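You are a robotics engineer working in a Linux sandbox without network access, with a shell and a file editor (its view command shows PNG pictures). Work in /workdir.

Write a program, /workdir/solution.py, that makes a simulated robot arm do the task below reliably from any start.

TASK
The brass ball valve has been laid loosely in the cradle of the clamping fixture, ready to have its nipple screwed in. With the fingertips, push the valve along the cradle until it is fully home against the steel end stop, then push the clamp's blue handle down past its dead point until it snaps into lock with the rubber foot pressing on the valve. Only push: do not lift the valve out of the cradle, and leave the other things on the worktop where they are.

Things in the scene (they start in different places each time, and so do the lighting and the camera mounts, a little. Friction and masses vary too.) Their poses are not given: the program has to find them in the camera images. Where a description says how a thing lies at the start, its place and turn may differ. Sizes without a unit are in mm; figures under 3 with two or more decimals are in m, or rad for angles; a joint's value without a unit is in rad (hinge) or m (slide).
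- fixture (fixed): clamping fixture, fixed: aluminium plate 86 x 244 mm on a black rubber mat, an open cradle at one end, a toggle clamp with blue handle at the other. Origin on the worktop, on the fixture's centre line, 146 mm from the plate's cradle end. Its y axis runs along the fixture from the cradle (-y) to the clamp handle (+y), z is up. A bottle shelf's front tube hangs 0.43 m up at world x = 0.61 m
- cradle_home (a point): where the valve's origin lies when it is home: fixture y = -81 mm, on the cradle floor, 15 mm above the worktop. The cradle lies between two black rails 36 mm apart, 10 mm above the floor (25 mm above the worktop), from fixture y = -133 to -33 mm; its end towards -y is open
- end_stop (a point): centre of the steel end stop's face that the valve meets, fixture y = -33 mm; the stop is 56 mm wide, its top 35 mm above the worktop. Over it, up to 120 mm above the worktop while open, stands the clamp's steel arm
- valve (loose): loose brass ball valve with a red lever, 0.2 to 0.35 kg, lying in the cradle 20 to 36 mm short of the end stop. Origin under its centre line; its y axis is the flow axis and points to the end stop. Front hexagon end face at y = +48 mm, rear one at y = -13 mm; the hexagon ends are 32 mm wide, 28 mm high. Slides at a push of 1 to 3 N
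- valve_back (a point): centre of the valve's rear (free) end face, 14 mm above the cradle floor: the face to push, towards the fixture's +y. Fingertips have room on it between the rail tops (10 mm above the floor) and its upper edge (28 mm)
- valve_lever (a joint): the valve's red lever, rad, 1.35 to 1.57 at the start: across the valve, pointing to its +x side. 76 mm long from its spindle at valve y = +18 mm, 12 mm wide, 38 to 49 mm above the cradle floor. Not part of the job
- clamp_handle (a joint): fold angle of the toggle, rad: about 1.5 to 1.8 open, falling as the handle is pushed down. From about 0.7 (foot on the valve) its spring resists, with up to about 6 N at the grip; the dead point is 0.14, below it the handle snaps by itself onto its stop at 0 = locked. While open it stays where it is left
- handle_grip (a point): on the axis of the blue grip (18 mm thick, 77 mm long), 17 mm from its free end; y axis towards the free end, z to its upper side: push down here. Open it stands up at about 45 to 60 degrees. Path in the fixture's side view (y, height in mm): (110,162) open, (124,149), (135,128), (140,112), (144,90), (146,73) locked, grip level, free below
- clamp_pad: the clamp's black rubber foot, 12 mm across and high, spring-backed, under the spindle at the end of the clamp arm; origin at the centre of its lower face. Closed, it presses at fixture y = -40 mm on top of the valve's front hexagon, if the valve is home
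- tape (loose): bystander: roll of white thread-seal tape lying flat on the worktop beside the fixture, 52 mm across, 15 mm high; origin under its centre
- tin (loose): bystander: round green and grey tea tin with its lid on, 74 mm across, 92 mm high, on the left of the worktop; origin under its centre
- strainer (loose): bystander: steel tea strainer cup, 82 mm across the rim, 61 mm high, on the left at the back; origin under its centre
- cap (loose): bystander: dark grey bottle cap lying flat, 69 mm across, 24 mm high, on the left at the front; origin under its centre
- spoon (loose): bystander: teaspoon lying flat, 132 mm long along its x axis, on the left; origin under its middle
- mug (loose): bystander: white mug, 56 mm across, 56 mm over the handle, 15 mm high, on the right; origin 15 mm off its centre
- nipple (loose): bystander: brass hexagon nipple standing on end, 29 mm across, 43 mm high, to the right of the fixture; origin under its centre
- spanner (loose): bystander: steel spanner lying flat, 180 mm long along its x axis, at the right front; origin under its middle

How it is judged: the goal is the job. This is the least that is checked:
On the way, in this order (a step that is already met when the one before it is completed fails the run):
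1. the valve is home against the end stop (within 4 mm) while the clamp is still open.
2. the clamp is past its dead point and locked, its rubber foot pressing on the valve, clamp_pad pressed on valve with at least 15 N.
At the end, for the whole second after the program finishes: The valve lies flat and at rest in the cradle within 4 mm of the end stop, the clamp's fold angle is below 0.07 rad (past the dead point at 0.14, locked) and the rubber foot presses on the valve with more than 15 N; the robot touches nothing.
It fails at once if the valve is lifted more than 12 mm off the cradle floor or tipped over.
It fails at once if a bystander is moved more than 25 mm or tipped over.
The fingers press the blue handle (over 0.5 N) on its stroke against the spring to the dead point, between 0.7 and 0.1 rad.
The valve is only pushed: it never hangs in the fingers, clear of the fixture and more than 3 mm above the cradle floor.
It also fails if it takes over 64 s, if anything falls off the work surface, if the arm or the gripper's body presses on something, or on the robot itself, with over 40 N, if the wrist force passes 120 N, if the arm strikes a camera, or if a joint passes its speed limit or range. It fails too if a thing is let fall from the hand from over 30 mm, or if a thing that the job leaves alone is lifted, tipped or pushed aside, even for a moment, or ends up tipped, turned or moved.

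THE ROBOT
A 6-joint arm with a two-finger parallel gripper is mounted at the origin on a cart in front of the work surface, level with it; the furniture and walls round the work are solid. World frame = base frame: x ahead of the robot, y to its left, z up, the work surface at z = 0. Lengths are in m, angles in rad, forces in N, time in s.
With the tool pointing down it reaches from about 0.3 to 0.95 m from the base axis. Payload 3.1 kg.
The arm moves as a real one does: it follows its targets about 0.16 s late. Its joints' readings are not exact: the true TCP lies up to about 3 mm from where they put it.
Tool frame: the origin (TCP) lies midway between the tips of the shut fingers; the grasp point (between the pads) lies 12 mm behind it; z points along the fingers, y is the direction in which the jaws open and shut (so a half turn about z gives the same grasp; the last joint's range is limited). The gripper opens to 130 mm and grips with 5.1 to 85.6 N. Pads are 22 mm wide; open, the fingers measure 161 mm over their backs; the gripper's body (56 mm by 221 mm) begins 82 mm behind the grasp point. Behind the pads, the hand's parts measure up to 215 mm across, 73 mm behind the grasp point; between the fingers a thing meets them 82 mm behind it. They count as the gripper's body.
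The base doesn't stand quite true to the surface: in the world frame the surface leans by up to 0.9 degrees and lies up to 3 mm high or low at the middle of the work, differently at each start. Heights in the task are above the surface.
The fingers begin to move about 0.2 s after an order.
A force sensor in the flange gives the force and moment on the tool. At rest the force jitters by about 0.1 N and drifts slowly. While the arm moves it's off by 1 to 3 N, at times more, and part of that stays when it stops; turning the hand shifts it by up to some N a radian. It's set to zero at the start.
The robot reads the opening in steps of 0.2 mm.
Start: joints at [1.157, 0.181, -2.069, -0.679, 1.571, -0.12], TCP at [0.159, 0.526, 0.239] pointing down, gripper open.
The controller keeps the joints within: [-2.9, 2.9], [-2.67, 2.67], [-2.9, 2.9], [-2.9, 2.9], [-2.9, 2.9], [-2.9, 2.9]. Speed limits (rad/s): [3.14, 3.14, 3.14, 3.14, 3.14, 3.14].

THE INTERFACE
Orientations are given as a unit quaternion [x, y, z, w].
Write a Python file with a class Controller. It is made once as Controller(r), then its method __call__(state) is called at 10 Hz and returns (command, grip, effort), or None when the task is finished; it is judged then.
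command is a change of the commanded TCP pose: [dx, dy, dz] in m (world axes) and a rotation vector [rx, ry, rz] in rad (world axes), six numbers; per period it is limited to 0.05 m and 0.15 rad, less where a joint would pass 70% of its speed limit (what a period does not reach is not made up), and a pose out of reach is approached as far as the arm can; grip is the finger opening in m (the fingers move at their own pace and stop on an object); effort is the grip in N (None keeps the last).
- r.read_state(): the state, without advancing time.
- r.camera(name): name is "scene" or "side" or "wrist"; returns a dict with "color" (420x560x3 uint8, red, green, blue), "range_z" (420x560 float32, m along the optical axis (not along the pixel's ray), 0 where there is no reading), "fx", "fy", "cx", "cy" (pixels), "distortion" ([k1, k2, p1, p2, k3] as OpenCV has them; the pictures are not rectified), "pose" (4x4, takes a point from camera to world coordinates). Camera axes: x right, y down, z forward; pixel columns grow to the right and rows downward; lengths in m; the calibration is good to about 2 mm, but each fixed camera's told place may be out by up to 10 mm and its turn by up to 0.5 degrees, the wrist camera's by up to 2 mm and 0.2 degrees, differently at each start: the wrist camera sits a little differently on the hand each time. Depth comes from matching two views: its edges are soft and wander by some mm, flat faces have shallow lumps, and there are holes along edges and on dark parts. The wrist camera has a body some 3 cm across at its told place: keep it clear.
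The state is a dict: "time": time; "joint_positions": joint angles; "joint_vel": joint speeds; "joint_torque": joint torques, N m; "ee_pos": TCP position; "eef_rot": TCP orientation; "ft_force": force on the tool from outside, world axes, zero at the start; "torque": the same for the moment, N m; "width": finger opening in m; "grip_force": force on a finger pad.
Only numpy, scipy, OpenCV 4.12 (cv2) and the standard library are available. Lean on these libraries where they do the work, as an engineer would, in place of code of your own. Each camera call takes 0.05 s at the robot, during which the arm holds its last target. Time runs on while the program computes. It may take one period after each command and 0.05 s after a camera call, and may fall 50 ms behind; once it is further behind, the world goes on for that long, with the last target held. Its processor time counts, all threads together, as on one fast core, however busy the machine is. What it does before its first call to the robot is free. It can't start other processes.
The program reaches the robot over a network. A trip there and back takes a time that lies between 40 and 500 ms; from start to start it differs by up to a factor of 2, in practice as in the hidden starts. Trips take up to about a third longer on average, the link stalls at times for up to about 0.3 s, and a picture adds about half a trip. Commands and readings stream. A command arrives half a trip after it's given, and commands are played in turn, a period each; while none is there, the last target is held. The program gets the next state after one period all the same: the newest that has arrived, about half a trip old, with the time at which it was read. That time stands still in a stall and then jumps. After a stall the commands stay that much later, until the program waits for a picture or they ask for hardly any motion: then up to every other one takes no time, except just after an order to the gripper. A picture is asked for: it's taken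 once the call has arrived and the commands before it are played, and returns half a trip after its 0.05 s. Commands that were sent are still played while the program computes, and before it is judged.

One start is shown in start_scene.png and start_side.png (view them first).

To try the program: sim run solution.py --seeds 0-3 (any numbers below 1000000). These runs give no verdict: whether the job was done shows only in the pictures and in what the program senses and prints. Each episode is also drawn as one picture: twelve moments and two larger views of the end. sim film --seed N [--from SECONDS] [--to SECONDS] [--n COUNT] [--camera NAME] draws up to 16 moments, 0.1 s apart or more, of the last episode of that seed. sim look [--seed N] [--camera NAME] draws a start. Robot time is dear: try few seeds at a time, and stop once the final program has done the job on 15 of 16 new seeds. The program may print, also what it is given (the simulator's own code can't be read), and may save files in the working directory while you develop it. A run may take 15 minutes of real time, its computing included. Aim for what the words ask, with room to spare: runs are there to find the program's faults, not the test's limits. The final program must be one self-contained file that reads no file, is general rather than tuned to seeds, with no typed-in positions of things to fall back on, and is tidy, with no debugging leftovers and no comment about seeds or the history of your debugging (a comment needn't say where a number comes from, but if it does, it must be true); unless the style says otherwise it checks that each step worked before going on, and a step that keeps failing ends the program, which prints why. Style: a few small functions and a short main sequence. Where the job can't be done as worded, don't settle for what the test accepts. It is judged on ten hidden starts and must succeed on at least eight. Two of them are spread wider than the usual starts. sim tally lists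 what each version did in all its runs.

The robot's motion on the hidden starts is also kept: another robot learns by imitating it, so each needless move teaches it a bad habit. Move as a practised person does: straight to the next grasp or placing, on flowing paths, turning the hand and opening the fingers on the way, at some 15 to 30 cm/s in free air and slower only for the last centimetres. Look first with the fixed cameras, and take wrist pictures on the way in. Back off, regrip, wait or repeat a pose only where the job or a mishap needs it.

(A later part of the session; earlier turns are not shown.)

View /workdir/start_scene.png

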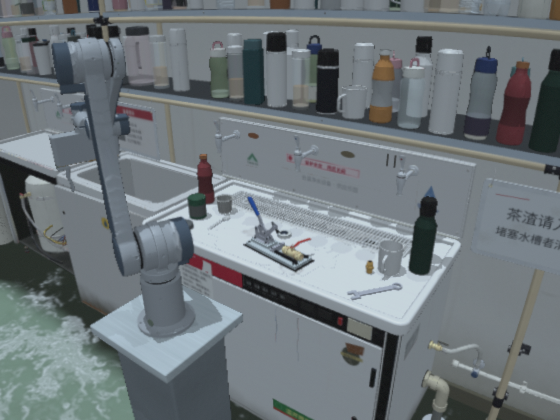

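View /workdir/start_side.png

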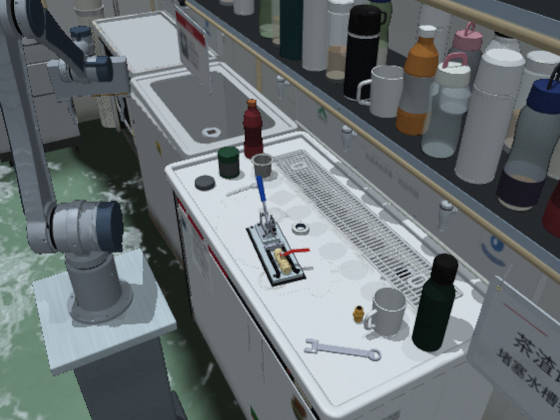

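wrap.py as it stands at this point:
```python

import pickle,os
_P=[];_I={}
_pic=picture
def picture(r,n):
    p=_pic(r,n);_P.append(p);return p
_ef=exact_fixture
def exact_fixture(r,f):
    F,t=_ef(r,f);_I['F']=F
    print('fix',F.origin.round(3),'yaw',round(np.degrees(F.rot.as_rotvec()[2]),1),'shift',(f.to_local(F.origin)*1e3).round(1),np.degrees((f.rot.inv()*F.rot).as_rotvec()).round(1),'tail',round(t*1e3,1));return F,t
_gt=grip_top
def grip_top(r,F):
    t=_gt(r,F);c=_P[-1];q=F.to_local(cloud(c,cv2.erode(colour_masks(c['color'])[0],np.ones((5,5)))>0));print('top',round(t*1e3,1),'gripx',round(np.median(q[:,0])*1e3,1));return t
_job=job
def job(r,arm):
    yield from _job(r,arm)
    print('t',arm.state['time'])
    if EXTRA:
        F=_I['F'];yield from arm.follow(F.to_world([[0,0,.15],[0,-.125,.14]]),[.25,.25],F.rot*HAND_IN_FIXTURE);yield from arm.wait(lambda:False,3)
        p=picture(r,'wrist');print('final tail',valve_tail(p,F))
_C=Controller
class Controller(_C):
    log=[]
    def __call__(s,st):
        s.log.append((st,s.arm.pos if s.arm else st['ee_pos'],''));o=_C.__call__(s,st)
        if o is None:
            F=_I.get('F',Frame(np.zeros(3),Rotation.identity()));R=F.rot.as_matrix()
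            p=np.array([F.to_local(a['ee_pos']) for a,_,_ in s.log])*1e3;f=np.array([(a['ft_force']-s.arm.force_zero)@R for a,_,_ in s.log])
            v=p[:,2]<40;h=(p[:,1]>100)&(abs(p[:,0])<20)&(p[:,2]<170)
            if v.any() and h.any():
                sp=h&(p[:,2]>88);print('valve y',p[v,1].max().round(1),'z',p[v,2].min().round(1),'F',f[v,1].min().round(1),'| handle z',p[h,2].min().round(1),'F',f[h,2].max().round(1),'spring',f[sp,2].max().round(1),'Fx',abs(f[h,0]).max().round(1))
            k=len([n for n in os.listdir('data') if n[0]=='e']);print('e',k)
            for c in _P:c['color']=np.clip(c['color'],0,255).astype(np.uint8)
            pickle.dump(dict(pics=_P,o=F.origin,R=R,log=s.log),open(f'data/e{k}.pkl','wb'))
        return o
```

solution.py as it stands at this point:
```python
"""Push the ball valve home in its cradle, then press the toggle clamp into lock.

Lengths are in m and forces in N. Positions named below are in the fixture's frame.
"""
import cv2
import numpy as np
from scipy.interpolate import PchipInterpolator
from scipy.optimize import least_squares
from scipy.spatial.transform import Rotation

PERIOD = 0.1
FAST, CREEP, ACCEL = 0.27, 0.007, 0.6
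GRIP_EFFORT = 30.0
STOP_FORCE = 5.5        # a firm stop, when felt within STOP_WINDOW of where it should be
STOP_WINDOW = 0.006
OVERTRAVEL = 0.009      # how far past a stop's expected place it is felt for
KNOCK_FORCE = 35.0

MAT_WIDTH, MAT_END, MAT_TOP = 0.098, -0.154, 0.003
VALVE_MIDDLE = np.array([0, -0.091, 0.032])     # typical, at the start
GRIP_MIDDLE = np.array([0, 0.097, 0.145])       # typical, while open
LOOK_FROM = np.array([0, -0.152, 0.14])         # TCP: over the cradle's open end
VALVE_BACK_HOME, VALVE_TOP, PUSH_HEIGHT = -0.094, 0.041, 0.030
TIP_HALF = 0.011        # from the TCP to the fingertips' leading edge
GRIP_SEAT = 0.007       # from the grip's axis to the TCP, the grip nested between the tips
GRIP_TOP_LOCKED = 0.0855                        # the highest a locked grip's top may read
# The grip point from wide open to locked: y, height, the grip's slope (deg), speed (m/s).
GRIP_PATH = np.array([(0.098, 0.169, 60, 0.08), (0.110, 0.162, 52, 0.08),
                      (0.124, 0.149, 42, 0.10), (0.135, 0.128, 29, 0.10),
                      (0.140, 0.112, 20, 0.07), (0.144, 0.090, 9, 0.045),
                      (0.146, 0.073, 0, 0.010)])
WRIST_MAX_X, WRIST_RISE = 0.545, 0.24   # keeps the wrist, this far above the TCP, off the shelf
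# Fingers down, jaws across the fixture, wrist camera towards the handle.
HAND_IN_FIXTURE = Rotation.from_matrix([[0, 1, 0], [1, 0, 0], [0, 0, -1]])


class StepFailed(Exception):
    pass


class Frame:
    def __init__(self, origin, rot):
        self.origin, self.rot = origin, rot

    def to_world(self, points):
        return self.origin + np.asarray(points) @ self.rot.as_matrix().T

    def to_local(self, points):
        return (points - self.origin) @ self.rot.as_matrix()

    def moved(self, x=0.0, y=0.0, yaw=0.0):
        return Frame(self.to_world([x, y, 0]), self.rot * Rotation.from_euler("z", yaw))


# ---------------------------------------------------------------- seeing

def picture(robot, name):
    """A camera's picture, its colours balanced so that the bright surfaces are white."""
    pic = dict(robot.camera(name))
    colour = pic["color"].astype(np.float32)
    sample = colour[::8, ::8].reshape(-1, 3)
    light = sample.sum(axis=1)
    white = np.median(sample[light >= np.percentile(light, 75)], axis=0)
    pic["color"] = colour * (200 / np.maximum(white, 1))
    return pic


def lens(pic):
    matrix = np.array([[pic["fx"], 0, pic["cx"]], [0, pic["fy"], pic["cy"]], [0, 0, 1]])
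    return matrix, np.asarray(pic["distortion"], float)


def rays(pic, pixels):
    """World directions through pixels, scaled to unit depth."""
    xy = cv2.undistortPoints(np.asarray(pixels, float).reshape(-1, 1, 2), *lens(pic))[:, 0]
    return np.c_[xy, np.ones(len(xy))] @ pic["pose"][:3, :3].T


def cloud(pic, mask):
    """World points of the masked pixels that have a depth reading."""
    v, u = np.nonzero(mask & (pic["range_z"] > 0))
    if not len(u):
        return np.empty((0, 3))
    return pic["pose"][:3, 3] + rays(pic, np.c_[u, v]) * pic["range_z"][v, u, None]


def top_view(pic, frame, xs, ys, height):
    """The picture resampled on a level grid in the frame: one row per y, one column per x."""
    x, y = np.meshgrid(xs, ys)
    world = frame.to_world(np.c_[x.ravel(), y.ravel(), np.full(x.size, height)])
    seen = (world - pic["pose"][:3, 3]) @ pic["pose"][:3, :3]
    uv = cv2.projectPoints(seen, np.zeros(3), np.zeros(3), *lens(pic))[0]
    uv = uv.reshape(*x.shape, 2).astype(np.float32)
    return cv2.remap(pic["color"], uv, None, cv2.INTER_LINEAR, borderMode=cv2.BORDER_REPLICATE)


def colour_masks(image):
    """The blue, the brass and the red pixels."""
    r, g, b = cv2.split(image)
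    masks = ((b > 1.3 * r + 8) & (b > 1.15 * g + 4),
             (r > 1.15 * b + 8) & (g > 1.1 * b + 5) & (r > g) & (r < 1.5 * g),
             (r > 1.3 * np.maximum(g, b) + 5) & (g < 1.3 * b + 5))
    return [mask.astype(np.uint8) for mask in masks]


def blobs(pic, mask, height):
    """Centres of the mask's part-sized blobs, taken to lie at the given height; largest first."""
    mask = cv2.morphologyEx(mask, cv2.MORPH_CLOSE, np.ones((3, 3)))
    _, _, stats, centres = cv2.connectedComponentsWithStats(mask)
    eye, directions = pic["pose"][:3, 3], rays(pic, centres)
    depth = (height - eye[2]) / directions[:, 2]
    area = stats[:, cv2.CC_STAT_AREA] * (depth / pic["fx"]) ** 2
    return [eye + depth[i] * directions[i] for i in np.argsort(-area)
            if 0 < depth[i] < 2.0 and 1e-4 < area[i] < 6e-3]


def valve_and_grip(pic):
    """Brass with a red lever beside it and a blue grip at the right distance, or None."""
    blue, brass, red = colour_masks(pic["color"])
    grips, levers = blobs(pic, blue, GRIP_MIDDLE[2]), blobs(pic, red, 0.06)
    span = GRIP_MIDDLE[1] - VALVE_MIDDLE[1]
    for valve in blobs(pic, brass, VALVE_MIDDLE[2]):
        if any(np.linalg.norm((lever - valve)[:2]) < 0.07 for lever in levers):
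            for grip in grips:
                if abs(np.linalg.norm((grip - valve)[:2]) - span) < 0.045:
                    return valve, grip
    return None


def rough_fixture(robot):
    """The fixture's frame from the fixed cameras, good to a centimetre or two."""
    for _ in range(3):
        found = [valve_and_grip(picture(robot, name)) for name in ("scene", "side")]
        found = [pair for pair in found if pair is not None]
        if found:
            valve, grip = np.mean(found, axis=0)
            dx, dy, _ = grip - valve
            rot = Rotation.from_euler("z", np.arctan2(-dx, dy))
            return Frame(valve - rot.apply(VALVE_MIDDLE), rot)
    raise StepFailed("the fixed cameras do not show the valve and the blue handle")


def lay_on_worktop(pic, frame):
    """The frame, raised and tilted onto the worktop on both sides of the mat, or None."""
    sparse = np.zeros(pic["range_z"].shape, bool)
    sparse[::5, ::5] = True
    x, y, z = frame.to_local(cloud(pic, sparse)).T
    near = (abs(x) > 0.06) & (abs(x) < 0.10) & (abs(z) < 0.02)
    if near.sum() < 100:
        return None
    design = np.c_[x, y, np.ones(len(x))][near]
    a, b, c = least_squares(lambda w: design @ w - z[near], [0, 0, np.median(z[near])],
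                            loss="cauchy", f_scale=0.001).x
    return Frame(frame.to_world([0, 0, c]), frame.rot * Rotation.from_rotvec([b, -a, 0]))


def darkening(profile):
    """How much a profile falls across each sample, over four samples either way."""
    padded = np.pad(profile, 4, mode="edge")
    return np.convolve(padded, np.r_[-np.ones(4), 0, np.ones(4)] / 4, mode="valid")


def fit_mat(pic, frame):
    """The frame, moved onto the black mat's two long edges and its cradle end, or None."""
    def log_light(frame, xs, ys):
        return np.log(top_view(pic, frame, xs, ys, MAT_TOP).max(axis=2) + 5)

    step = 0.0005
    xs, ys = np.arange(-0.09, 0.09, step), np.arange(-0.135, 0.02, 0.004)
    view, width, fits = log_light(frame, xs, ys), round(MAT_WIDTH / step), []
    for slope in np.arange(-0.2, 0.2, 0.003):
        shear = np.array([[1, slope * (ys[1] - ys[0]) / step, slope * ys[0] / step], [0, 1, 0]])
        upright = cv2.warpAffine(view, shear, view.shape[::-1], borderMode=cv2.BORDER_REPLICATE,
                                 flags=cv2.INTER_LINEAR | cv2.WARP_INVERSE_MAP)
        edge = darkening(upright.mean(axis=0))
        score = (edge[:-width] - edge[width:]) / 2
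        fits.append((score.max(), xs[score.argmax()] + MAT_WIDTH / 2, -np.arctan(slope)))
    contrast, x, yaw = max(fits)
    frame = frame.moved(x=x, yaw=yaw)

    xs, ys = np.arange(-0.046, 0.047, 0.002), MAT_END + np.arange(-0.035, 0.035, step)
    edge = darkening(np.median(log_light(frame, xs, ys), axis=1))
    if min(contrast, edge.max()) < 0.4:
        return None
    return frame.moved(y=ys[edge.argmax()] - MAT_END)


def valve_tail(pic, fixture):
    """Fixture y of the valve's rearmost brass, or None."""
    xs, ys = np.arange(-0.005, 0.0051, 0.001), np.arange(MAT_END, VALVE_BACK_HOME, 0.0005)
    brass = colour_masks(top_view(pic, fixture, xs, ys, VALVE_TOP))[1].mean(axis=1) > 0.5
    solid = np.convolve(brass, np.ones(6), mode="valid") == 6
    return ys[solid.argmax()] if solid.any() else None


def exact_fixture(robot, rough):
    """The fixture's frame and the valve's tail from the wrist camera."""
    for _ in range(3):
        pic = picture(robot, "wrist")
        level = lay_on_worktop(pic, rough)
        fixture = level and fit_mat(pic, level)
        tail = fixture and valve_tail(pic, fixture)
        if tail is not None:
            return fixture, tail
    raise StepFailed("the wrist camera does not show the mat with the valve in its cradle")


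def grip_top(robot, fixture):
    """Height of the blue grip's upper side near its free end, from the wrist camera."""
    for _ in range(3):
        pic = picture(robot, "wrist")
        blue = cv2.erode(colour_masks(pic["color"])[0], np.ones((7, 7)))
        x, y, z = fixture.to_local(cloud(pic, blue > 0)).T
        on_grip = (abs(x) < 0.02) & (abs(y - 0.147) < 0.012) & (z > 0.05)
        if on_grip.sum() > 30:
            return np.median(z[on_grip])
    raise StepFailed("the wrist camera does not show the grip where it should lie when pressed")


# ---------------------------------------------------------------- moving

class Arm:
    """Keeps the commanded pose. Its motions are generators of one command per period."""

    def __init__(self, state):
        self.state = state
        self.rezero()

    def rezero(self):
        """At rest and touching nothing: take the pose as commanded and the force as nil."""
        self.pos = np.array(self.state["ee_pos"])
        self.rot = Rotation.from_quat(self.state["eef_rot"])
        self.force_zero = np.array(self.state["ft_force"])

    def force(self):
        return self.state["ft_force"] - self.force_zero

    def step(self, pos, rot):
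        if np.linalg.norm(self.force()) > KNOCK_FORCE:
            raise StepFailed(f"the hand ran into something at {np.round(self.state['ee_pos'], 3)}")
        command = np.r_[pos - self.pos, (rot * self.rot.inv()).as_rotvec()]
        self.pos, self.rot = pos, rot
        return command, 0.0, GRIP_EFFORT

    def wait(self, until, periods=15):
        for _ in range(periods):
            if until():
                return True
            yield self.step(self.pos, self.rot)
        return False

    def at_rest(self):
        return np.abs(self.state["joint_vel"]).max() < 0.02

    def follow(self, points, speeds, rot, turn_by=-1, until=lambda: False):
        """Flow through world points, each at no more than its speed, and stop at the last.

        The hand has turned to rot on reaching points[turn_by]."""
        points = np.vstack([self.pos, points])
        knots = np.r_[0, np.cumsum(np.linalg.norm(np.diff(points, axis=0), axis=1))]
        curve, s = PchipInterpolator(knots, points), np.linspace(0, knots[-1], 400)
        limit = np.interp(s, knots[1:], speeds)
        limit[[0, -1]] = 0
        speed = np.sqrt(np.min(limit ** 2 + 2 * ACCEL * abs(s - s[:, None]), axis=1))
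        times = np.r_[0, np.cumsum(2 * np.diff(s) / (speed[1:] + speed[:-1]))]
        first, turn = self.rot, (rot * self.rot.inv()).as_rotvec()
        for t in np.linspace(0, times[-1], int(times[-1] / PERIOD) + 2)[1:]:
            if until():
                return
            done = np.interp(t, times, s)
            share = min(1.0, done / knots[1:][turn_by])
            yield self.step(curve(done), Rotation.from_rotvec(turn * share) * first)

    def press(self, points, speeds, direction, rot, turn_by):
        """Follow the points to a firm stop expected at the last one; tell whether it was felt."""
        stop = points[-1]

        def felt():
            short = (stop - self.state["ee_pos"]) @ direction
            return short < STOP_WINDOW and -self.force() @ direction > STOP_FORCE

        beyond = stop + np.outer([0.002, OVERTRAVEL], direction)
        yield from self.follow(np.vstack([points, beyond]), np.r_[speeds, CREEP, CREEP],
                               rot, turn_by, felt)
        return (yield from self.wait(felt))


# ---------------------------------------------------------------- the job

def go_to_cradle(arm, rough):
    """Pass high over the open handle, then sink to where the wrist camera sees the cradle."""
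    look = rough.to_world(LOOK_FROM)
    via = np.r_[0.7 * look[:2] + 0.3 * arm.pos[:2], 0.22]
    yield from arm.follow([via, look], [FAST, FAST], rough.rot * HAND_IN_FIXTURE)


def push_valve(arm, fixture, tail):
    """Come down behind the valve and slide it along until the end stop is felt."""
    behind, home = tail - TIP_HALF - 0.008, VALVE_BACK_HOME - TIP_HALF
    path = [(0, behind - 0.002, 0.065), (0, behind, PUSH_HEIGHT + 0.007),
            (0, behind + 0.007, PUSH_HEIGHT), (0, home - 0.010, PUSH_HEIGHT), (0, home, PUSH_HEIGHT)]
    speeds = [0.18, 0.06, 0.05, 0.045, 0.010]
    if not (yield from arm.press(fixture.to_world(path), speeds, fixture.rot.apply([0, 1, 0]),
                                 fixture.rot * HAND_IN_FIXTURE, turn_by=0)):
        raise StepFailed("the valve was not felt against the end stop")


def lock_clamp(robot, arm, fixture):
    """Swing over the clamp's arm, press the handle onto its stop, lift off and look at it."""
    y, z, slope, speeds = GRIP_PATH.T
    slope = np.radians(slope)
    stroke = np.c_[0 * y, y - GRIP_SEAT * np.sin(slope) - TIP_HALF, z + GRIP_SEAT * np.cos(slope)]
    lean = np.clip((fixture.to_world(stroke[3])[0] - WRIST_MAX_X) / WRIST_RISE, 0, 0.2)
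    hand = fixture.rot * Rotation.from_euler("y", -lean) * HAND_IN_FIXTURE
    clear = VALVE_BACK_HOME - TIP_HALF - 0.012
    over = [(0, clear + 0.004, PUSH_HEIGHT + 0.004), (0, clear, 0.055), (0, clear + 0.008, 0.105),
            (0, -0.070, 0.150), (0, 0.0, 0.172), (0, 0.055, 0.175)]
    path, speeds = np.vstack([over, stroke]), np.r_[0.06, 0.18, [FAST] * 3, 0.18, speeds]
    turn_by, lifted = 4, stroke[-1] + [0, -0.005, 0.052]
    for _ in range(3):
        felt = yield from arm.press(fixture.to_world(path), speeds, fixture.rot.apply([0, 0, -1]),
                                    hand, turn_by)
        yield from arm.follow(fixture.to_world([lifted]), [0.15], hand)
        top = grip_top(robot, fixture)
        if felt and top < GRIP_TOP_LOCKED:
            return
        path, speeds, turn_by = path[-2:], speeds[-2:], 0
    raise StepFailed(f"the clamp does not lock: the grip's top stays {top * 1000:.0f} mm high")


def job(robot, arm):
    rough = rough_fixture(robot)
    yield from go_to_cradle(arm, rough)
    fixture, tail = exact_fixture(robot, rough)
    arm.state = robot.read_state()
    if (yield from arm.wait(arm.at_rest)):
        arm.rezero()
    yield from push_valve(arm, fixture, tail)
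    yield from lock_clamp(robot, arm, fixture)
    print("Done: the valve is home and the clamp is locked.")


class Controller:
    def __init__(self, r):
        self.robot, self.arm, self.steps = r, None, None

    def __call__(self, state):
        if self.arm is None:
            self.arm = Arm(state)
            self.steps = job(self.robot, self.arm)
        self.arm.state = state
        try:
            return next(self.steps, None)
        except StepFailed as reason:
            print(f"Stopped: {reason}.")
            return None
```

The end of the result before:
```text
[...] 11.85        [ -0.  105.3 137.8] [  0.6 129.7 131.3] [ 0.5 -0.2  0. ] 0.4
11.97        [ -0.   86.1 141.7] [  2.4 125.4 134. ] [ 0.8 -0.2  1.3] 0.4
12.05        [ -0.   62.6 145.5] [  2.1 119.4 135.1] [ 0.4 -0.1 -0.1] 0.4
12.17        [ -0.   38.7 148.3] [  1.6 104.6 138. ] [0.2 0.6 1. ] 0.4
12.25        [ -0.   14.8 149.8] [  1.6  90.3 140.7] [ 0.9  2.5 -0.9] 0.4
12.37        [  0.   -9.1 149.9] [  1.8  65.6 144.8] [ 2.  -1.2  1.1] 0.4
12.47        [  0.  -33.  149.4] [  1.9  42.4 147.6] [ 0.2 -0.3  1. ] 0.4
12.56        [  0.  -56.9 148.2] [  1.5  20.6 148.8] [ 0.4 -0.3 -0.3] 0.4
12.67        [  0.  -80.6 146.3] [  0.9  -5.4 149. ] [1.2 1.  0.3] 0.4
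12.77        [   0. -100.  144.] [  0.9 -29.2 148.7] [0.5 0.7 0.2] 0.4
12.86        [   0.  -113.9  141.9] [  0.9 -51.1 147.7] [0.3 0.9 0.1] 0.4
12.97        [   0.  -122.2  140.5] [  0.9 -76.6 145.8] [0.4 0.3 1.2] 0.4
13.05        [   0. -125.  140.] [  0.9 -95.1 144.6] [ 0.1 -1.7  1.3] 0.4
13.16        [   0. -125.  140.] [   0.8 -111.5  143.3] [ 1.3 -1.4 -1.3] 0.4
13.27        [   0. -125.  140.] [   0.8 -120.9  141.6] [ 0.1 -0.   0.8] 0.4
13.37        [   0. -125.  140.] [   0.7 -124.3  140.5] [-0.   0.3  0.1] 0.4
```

```bash
cd /workdir; python - <<'E'
s=open('solution.py').read()
s=s.replace("GRIP_TOP_LOCKED = 0.0855                        # the highest a locked grip's top may read","GRIP_TOP_LOCKED = 0.083 # the highest a locked grip's top may read".replace("0.083 #","0.083                         #"))
s=s.replace('''        if np.linalg.norm(self.force()) > KNOCK_FORCE:
''','''        force = self.force()
        if np.linalg.norm(force) > KNOCK_FORCE and force @ (pos - self.pos) < 0:
''')
open('solution.py','w').write(s)
E
(sed 's/stroke = np.c_\[0 \* y,/stroke = np.c_[0 * y + 0.004,/' solution.py; echo EXTRA=0; cat wrap.py) > x1.py; sim run x1.py --seeds 6-6
(sed 's/WRIST_RISE = 0.545/WRIST_RISE = 0.3/' solution.py; echo EXTRA=0; cat wrap.py) > x2.py; sim run x2.py --seeds 7-7
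(cat solution.py; echo EXTRA=1; cat wrap.py) > x.py; sim run x.py --seeds 8-11
```

```text
seed 6: ran (13.84 s)
  peaks (forces smoothed over 0.04 s; joint_speed as a share of its limit): {'wrist_N': 19.18, 'joint_speed': 0.29}
  printed:
    fix [0.479 0.036 0.008] yaw -1.5 shift [ -9.  -17.5   8.1] [0.1 0.2 1.7] tail -128.0
    top 79.6 gripx 1.2
    Done: the valve is home and the clamp is locked.
    t 12.0167
    valve y -104.8 z 29.3 F -10.5 | handle z 75.4 F 17.8 spring 4.9 Fx 7.6
    e 3
seed 6 drawn, picture: /workdir/pics/film_13_6.png
1 run
seed 7: ran (13.89 s)
  peaks (forces smoothed over 0.04 s; joint_speed as a share of its limit): {'wrist_N': 16.68, 'joint_speed': 0.27}
  printed:
    fix [0.471 0.061 0.006] yaw 9.6 shift [ 8.7 -4.   5.5] [ 0.5 -1.   2.2] tail -129.0
    top 79.9 gripx 0.2
    Done: the valve is home and the clamp is locked.
    t 12.0083
    valve y -104.2 z 29.0 F -10.6 | handle z 77.2 F 16.0 spring 4.9 Fx 6.7
    e 4
seed 7 drawn, picture: /workdir/pics/film_14_7.png
1 run
seed 8: ran (15.81 s)
  peaks (forces smoothed over 0.04 s; joint_speed as a share of its limit): {'wrist_N': 21.81, 'joint_speed': 0.28}
  printed:
    fix [0.468 0.098 0.002] yaw 7.4 shift [-1.1 11.5  2.4] [-0.1 -0.2  0.6] tail -132.5
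    top 79.9 gripx 0.6
    Done: the valve is home and the clamp is locked.
    t 12.0083
    final tail -0.10249999999999995
    valve y -103.2 z 29.5 F -9.8 | handle z 77.0 F 19.6 spring 4.0 Fx 8.5
    e 7
seed 9: ran (16.96 s)
  peaks (forces smoothed over 0.04 s; joint_speed as a share of its limit): {'wrist_N': 20.33, 'joint_speed': 0.28}
  printed:
    fix [ 0.484 -0.182  0.003] yaw 2.6 shift [ 5.1 -4.5  2.7] [-0.2  0.1  1.5] tail -135.5
    top 80.0 gripx 2.3
    Done: the valve is home and the clamp is locked.
    t 12.975
    final tail -0.10199999999999995
    valve y -103.3 z 28.4 F -10.9 | handle z 77.4 F 17.9 spring 4.2 Fx 7.9
    e 8
seed 10: ran (15.82 s)
  peaks (forces smoothed over 0.04 s; joint_speed as a share of its limit): {'wrist_N': 20.44, 'joint_speed': 0.27}
  printed:
    fix [ 0.499 -0.004  0.002] yaw -8.7 shift [-6.6 -8.5  2.2] [0.3 0.2 2.5] tail -136.5
    top 79.9 gripx 1.3
    Done: the valve is home and the clamp is locked.
    t 12.025
    final tail -0.10249999999999995
    valve y -103.0 z 29.2 F -12.3 | handle z 79.2 F 18.6 spring 4.1 Fx 9.0
    e 5
seed 11: ran (16.79 s)
  peaks (forces smoothed over 0.04 s; joint_speed as a share of its limit): {'wrist_N': 18.06, 'joint_speed': 0.28}
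  printed:
    fix [ 0.489 -0.012 -0.   ] yaw 12.8 shift [18.  -5.5 -0.1] [-0.5 -1.   0.3] tail -128.0
    top 79.8 gripx 2.2
    Done: the valve is home and the clamp is locked.
    t 12.65
    final tail -0.10249999999999995
    valve y -102.3 z 28.6 F -11.1 | handle z 77.2 F 17.1 spring 5.2 Fx 6.6
    e 6
seed 8 drawn, picture: /workdir/pics/film_18_8.png
seed 9 drawn, picture: /workdir/pics/film_18_9.png
seed 10 drawn, picture: /workdir/pics/film_18_10.png
seed 11 drawn, picture: /workdir/pics/film_18_11.png
4 run
```

View /workdir/pics/film_18_9.png

```bash
cd /workdir; cat > t8.py <<'E'
from solution import *
import pickle,glob
for k in range(1,9):
    d=pickle.load(open(f'data/e{k}.pkl','rb'));F=Frame(d['o'],Rotation.from_matrix(d['R']))
    for c in d['pics'][:2]:
        c['color']=c['color'].astype(np.float32);p=valve_and_grip(c);m=colour_masks(c['color'])
        print(k,None if p is None else (F.to_local(np.array(p))[:,:2]*1e3).round().ravel(),[len(blobs(c,a,h)) for a,h in zip(m,(.145,.032,.06))],end=' | ')
    print()
E
python t8.py
# retry path: first press stops short of the dead point
python - <<'E'
s=open('/workdir/solution.py').read()
s=s.replace("    for _ in range(3):\n        felt = yield from arm.press(fixture.to_world(path)","    for _ in range(3):\n        felt = yield from arm.press(fixture.to_world(path+(np.arange(len(path))[:,None]==len(path)-1)*np.array([0,0,.015*(_==0)]))")
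open('/workdir/x3.py','w').write(s+'EXTRA=0\n'+open('/workdir/wrap.py').read())
E
sim run x3.py --seeds 12-12
```

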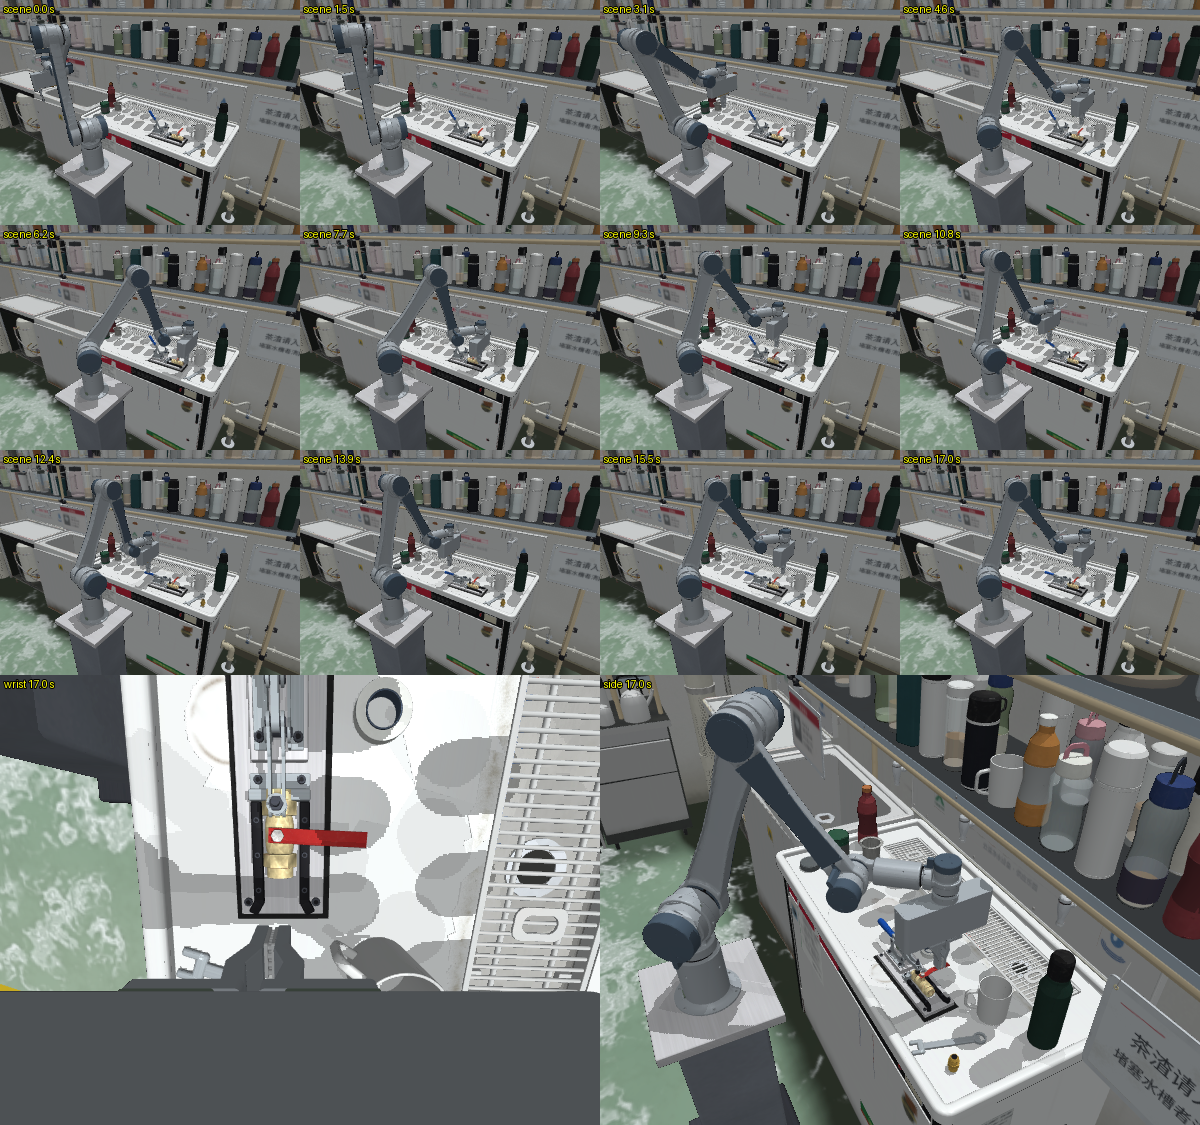

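```text
1 [-11. -89.  -7. 108.] [2, 11, 6] | 1 [ -9. -99.  -6. 102.] [2, 4, 5] | 
2 [-18. -97. -15.  95.] [2, 9, 6] | 2 [  -5. -109.   -2.   85.] [4, 7, 6] | 
3 [  8. -69.  14. 124.] [2, 10, 5] | 3 [  6. -79.  10. 115.] [3, 6, 6] | 
4 [-14. -91.  -1. 105.] [1, 10, 7] | 4 [ -9. -82.  -3. 116.] [4, 5, 7] | 
5 [ 13. -82.  26. 127.] [2, 7, 5] | 5 [ -7. -83.  -3. 124.] [3, 5, 5] | 
6 [-36. -90. -33.  93.] [2, 9, 6] | 6 [ -0. -81.   2. 111.] [2, 6, 5] | 
7 [  7. -95.  10.  99.] [2, 8, 5] | 7 [  -7. -111.   -4.   86.] [2, 7, 5] | 
8 [ -0. -84.   8. 117.] [2, 9, 6] | 8 [-15. -89. -13. 109.] [2, 5, 4] | 
seed 12: ran (18.98 s)
  peaks (forces smoothed over 0.04 s; joint_speed as a share of its limit): {'wrist_N': 18.31, 'joint_speed': 0.27}
  printed:
    fix [0.493 0.038 0.005] yaw 1.5 shift [10.   4.   4.7] [-0.5 -0.9 -0.6] tail -134.5
    top 79.7 gripx 1.0
    top 79.6 gripx 0.8
    Done: the valve is home and the clamp is locked.
    t 17.2167
    valve y -105.2 z 29.4 F -10.9 | handle z 75.6 F 17.1 spring 3.9 Fx 7.1
    e 9
seed 12 drawn, picture: /workdir/pics/film_19_12.png
1 run
```

```bash
cd /workdir; python - <<'E'
s=open('solution.py').read()
s=s.replace('''        felt = yield from arm.press(fixture.to_world(path), speeds, fixture.rot.apply([0, 0, -1]),
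                                    hand, turn_by)
''','''        yield from arm.press(fixture.to_world(path), speeds, down, hand, turn_by)
''').replace("if felt and top < GRIP_TOP_LOCKED:\n            return\n","if top < GRIP_TOP_LOCKED:\n            return top\n")
s=s.replace("    turn_by, lifted = 4, stroke[-1] + [0, -0.005, 0.052]\n","    down, lifted = fixture.rot.apply([0, 0, -1]), stroke[-1] + [0, -0.005, 0.052]\n    turn_by = len(over) - 2\n")
s=s.replace("tail - TIP_HALF - 0.008","tail - TIP_HALF - 0.006").replace("(0, behind - 0.002, 0.065)","(0, behind, 0.065)")
s=s.replace('''    yield from lock_clamp(robot, arm, fixture)
    print("Done: the valve is home and the clamp is locked.")''','''    top = yield from lock_clamp(robot, arm, fixture)
    print(f"Done: valve felt at the end stop, clamp locked (grip's top {top * 1000:.1f} mm high).")''')
open('solution.py','w').write(s)
E
sed -n '/the job$/,$p' solution.py; sim run solution.py --seeds 1000-1007
```

```text
# ---------------------------------------------------------------- the job

def go_to_cradle(arm, rough):
    """Pass high over the open handle, then sink to where the wrist camera sees the cradle."""
    look = rough.to_world(LOOK_FROM)
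    via = np.r_[0.7 * look[:2] + 0.3 * arm.pos[:2], 0.22]
    yield from arm.follow([via, look], [FAST, FAST], rough.rot * HAND_IN_FIXTURE)


def push_valve(arm, fixture, tail):
    """Come down behind the valve and slide it along until the end stop is felt."""
    behind, home = tail - TIP_HALF - 0.006, VALVE_BACK_HOME - TIP_HALF
    path = [(0, behind, 0.065), (0, behind, PUSH_HEIGHT + 0.007),
            (0, behind + 0.007, PUSH_HEIGHT), (0, home - 0.010, PUSH_HEIGHT), (0, home, PUSH_HEIGHT)]
    speeds = [0.18, 0.06, 0.05, 0.045, 0.010]
    if not (yield from arm.press(fixture.to_world(path), speeds, fixture.rot.apply([0, 1, 0]),
                                 fixture.rot * HAND_IN_FIXTURE, turn_by=0)):
        raise StepFailed("the valve was not felt against the end stop")


def lock_clamp(robot, arm, fixture):
    """Swing over the clamp's arm, press the handle onto its stop, lift off and look at it."""
    y, z, slope, speeds = GRIP_PATH.T
    slope = np.radians(slope)
    stroke = np.c_[0 * y, y - GRIP_SEAT * np.sin(slope) - TIP_HALF, z + GRIP_SEAT * np.cos(slope)]
    lean = np.clip((fixture.to_world(stroke[3])[0] - WRIST_MAX_X) / WRIST_RISE, 0, 0.2)
    hand = fixture.rot * Rotation.from_euler("y", -lean) * HAND_IN_FIXTURE
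    clear = VALVE_BACK_HOME - TIP_HALF - 0.012
    over = [(0, clear + 0.004, PUSH_HEIGHT + 0.004), (0, clear, 0.055), (0, clear + 0.008, 0.105),
            (0, -0.070, 0.150), (0, 0.0, 0.172), (0, 0.055, 0.175)]
    path, speeds = np.vstack([over, stroke]), np.r_[0.06, 0.18, [FAST] * 3, 0.18, speeds]
    down, lifted = fixture.rot.apply([0, 0, -1]), stroke[-1] + [0, -0.005, 0.052]
    turn_by = len(over) - 2
    for _ in range(3):
        yield from arm.press(fixture.to_world(path), speeds, down, hand, turn_by)
        yield from arm.follow(fixture.to_world([lifted]), [0.15], hand)
        top = grip_top(robot, fixture)
        if top < GRIP_TOP_LOCKED:
            return top
        path, speeds, turn_by = path[-2:], speeds[-2:], 0
    raise StepFailed(f"the clamp does not lock: the grip's top stays {top * 1000:.0f} mm high")


def job(robot, arm):
    rough = rough_fixture(robot)
    yield from go_to_cradle(arm, rough)
    fixture, tail = exact_fixture(robot, rough)
    arm.state = robot.read_state()
    if (yield from arm.wait(arm.at_rest)):
        arm.rezero()
    yield from push_valve(arm, fixture, tail)
    top = yield from lock_clamp(robot, arm, fixture)
    print(f"Done: valve felt at the end stop, clamp locked (grip's top {top * 1000:.1f} mm high).")


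class Controller:
    def __init__(self, r):
        self.robot, self.arm, self.steps = r, None, None

    def __call__(self, state):
        if self.arm is None:
            self.arm = Arm(state)
            self.steps = job(self.robot, self.arm)
        self.arm.state = state
        try:
            return next(self.steps, None)
        except StepFailed as reason:
            print(f"Stopped: {reason}.")
            return None
seed 1000: ran (14.04 s)
  peaks (forces smoothed over 0.04 s; joint_speed as a share of its limit): {'wrist_N': 18.07, 'joint_speed': 0.27}
  printed:
    Done: valve felt at the end stop, clamp locked (grip's top 78.9 mm high).
seed 1001: ran (14.37 s)
  peaks (forces smoothed over 0.04 s; joint_speed as a share of its limit): {'wrist_N': 20.51, 'joint_speed': 0.26}
  printed:
    Done: valve felt at the end stop, clamp locked (grip's top 80.4 mm high).
seed 1002: ran (13.87 s)
  peaks (forces smoothed over 0.04 s; joint_speed as a share of its limit): {'wrist_N': 14.21, 'joint_speed': 0.28}
  printed:
    Done: valve felt at the end stop, clamp locked (grip's top 81.2 mm high).
seed 1003: ran (14.33 s)
  peaks (forces smoothed over 0.04 s; joint_speed as a share of its limit): {'wrist_N': 21.66, 'joint_speed': 0.28}
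  printed:
    Done: valve felt at the end stop, clamp locked (grip's top 80.3 mm high).
seed 1004: ran (13.42 s)
  peaks (forces smoothed over 0.04 s; joint_speed as a share of its limit): {'wrist_N': 17.45, 'joint_speed': 0.27}
  printed:
    Done: valve felt at the end stop, clamp locked (grip's top 80.4 mm high).
seed 1005: ran (14.09 s)
  peaks (forces smoothed over 0.04 s; joint_speed as a share of its limit): {'wrist_N': 15.99, 'joint_speed': 0.29}
  printed:
    Done: valve felt at the end stop, clamp locked (grip's top 79.7 mm high).
seed 1006: ran (13.32 s)
  peaks (forces smoothed over 0.04 s; joint_speed as a share of its limit): {'wrist_N': 17.26, 'joint_speed': 0.27}
  printed:
    Done: valve felt at the end stop, clamp locked (grip's top 79.6 mm high).
seed 1007: ran (13.39 s)
  peaks (forces smoothed over 0.04 s; joint_speed as a share of its limit): {'wrist_N': 19.79, 'joint_speed': 0.29}
  printed:
    Done: valve felt at the end stop, clamp locked (grip's top 79.7 mm high).
seed 1000 drawn, picture: /workdir/pics/film_27_1000.png
seed 1001 drawn, picture: /workdir/pics/film_27_1001.png
seed 1002 drawn, picture: /workdir/pics/film_27_1002.png
seed 1003 drawn, picture: /workdir/pics/film_27_1003.png
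seed 1004 drawn, picture: /workdir/pics/film_27_1004.png
seed 1005 drawn, picture: /workdir/pics/film_27_1005.png
seed 1006 drawn, picture: /workdir/pics/film_27_1006.png
seed 1007 drawn, picture: /workdir/pics/film_27_1007.png
8 run
```

```bash
cd /workdir; sim run solution.py --seeds 1008-1015 | grep -v -E "drawn|printed"; python - <<'E'
import cv2,glob,numpy as np
T=[];D=[]
for s in range(1000,1016):
    im=cv2.imread(glob.glob(f'pics/film_*_{s}.png')[0])
    t=im[675+130:675+420,600+160:600+480].copy();t=cv2.resize(t,None,fx=1.4,fy=1.4,interpolation=cv2.INTER_CUBIC);cv2.putText(t,str(s),(5,20),0,.7,(0,255,255),2);T.append(t)
    a=im[70:180,85:250];b=im[450+70:450+180,900+85:900+250];D.append(cv2.resize(cv2.absdiff(a,b)*2,None,fx=2.5,fy=2.5))
g=lambda L:np.vstack([np.hstack(L[i:i+4]) for i in range(0,16,4)])
cv2.imwrite('a.png',g(T));cv2.imwrite('b.png',g(D))
E
sim tally
```

View /workdir/a.png

View /workdir/b.png

```text
seed 1008: ran (13.91 s)
  peaks (forces smoothed over 0.04 s; joint_speed as a share of its limit): {'wrist_N': 15.52, 'joint_speed': 0.28}
    Done: valve felt at the end stop, clamp locked (grip's top 80.4 mm high).
seed 1009: ran (13.67 s)
  peaks (forces smoothed over 0.04 s; joint_speed as a share of its limit): {'wrist_N': 19.29, 'joint_speed': 0.28}
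    Done: valve felt at the end stop, clamp locked (grip's top 81.2 mm high).
seed 1010: ran (13.89 s)
  peaks (forces smoothed over 0.04 s; joint_speed as a share of its limit): {'wrist_N': 17.9, 'joint_speed': 0.26}
    Done: valve felt at the end stop, clamp locked (grip's top 79.2 mm high).
seed 1011: ran (14.59 s)
  peaks (forces smoothed over 0.04 s; joint_speed as a share of its limit): {'wrist_N': 25.66, 'joint_speed': 0.26}
    Done: valve felt at the end stop, clamp locked (grip's top 79.9 mm high).
seed 1012: ran (13.87 s)
  peaks (forces smoothed over 0.04 s; joint_speed as a share of its limit): {'wrist_N': 18.83, 'joint_speed': 0.28}
    Done: valve felt at the end stop, clamp locked (grip's top 79.9 mm high).
seed 1013: ran (14.08 s)
  peaks (forces smoothed over 0.04 s; joint_speed as a share of its limit): {'wrist_N': 18.87, 'joint_speed': 0.26}
    Done: valve felt at the end stop, clamp locked (grip's top 78.4 mm high).
seed 1014: ran (14.16 s)
  peaks (forces smoothed over 0.04 s; joint_speed as a share of its limit): {'wrist_N': 19.19, 'joint_speed': 0.28}
    Done: valve felt at the end stop, clamp locked (grip's top 79.9 mm high).
seed 1015: ran (14.22 s)
  peaks (forces smoothed over 0.04 s; joint_speed as a share of its limit): {'wrist_N': 15.94, 'joint_speed': 0.29}
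    Done: valve felt at the end stop, clamp locked (grip's top 78.8 mm high).
8 run
version 1, probe.py: 6 runs, on seeds 0-5; peak wrist force 0 N, highest fall 0 mm, largest shift of a thing to be left alone 0 mm
version 2, probe2.py: 3 runs, on seeds 0-2; peak wrist force 1 N, highest fall 0 mm, largest shift of a thing to be left alone 0 mm
version 3, x.py: 1 runs, on seeds 3; peak wrist force 13 N, highest fall 0 mm, largest shift of a thing to be left alone 0 mm
version 4, x.py: 2 runs, on seeds 3-4; peak wrist force 21 N, highest fall 0 mm, largest shift of a thing to be left alone 0 mm
version 5, x1.py: 1 runs, on seeds 6; peak wrist force 19 N, highest fall 0 mm, largest shift of a thing to be left alone 0 mm
version 6, x2.py: 1 runs, on seeds 7; peak wrist force 17 N, highest fall 0 mm, largest shift of a thing to be left alone 0 mm
version 7, x.py: 4 runs, on seeds 8-11; peak wrist force 22 N, highest fall 0 mm, largest shift of a thing to be left alone 0 mm
version 8, x3.py: 1 runs, on seeds 12; peak wrist force 18 N, highest fall 0 mm, largest shift of a thing to be left alone 0 mm
version 9, solution.py as it stands: 16 runs, on seeds 1000-1015; peak wrist force 26 N, highest fall 0 mm, largest shift of a thing to be left alone 0 mm
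```

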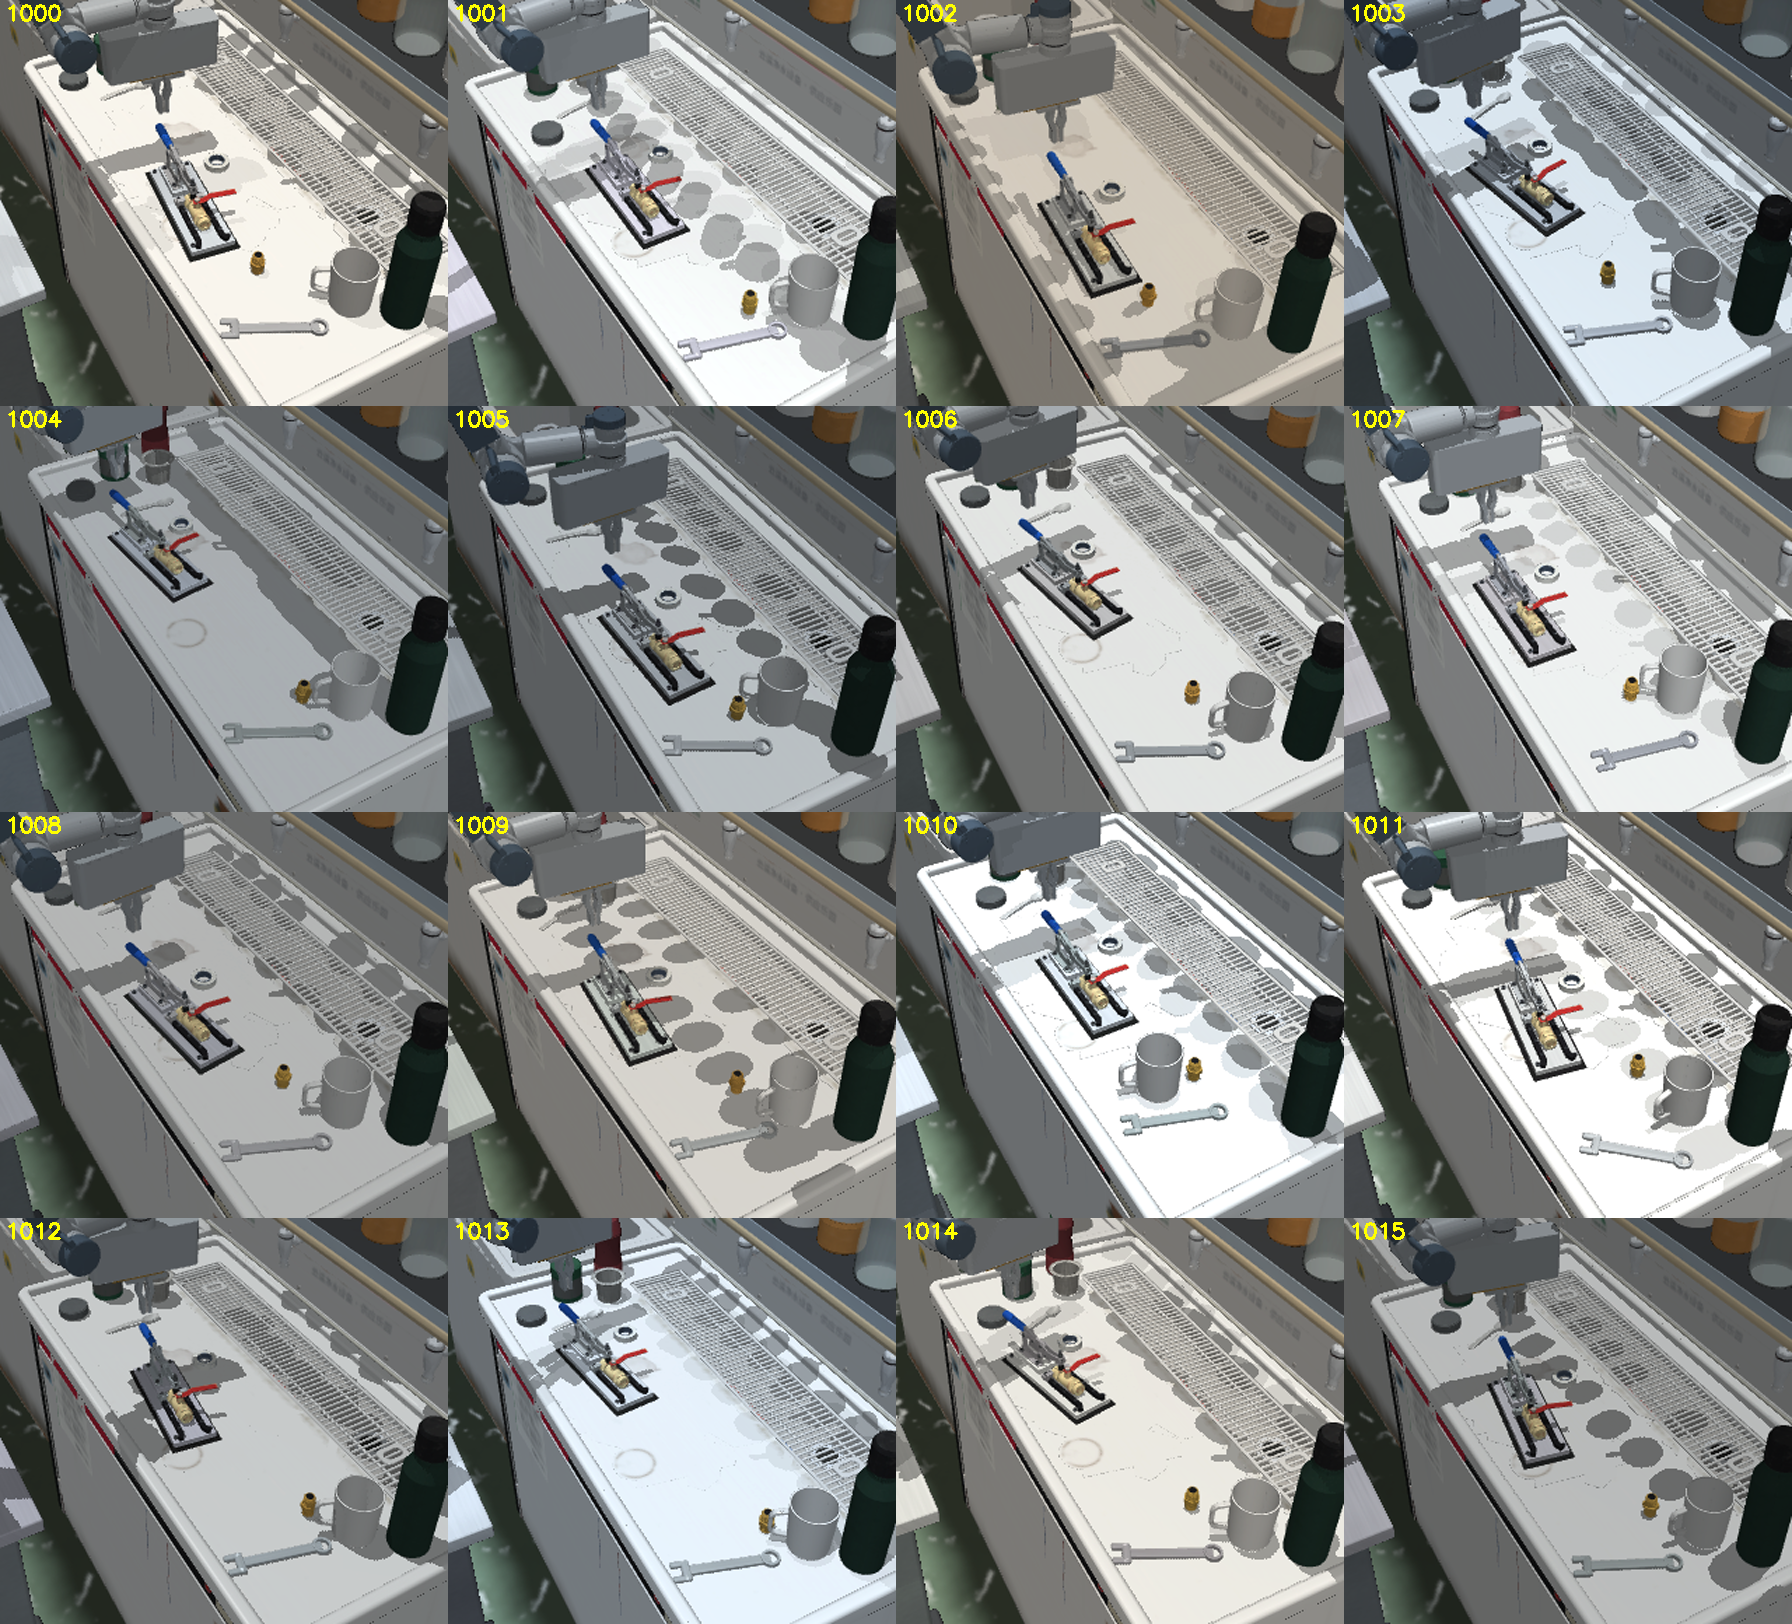

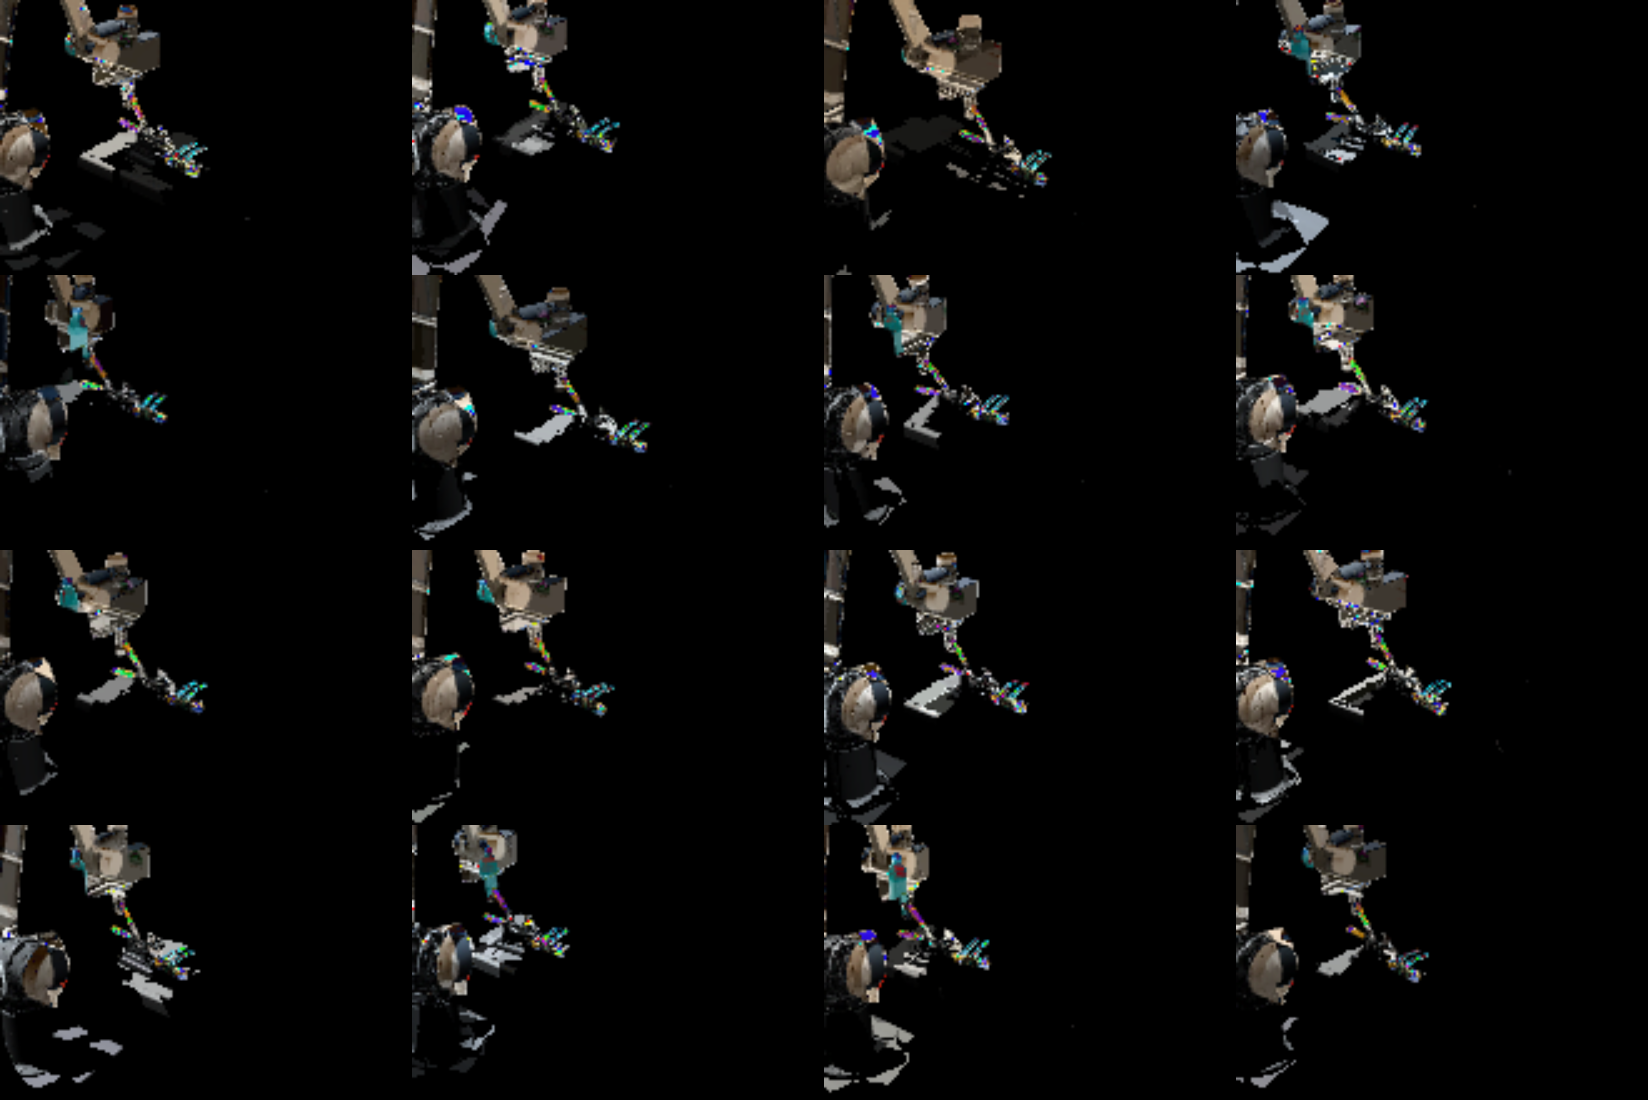

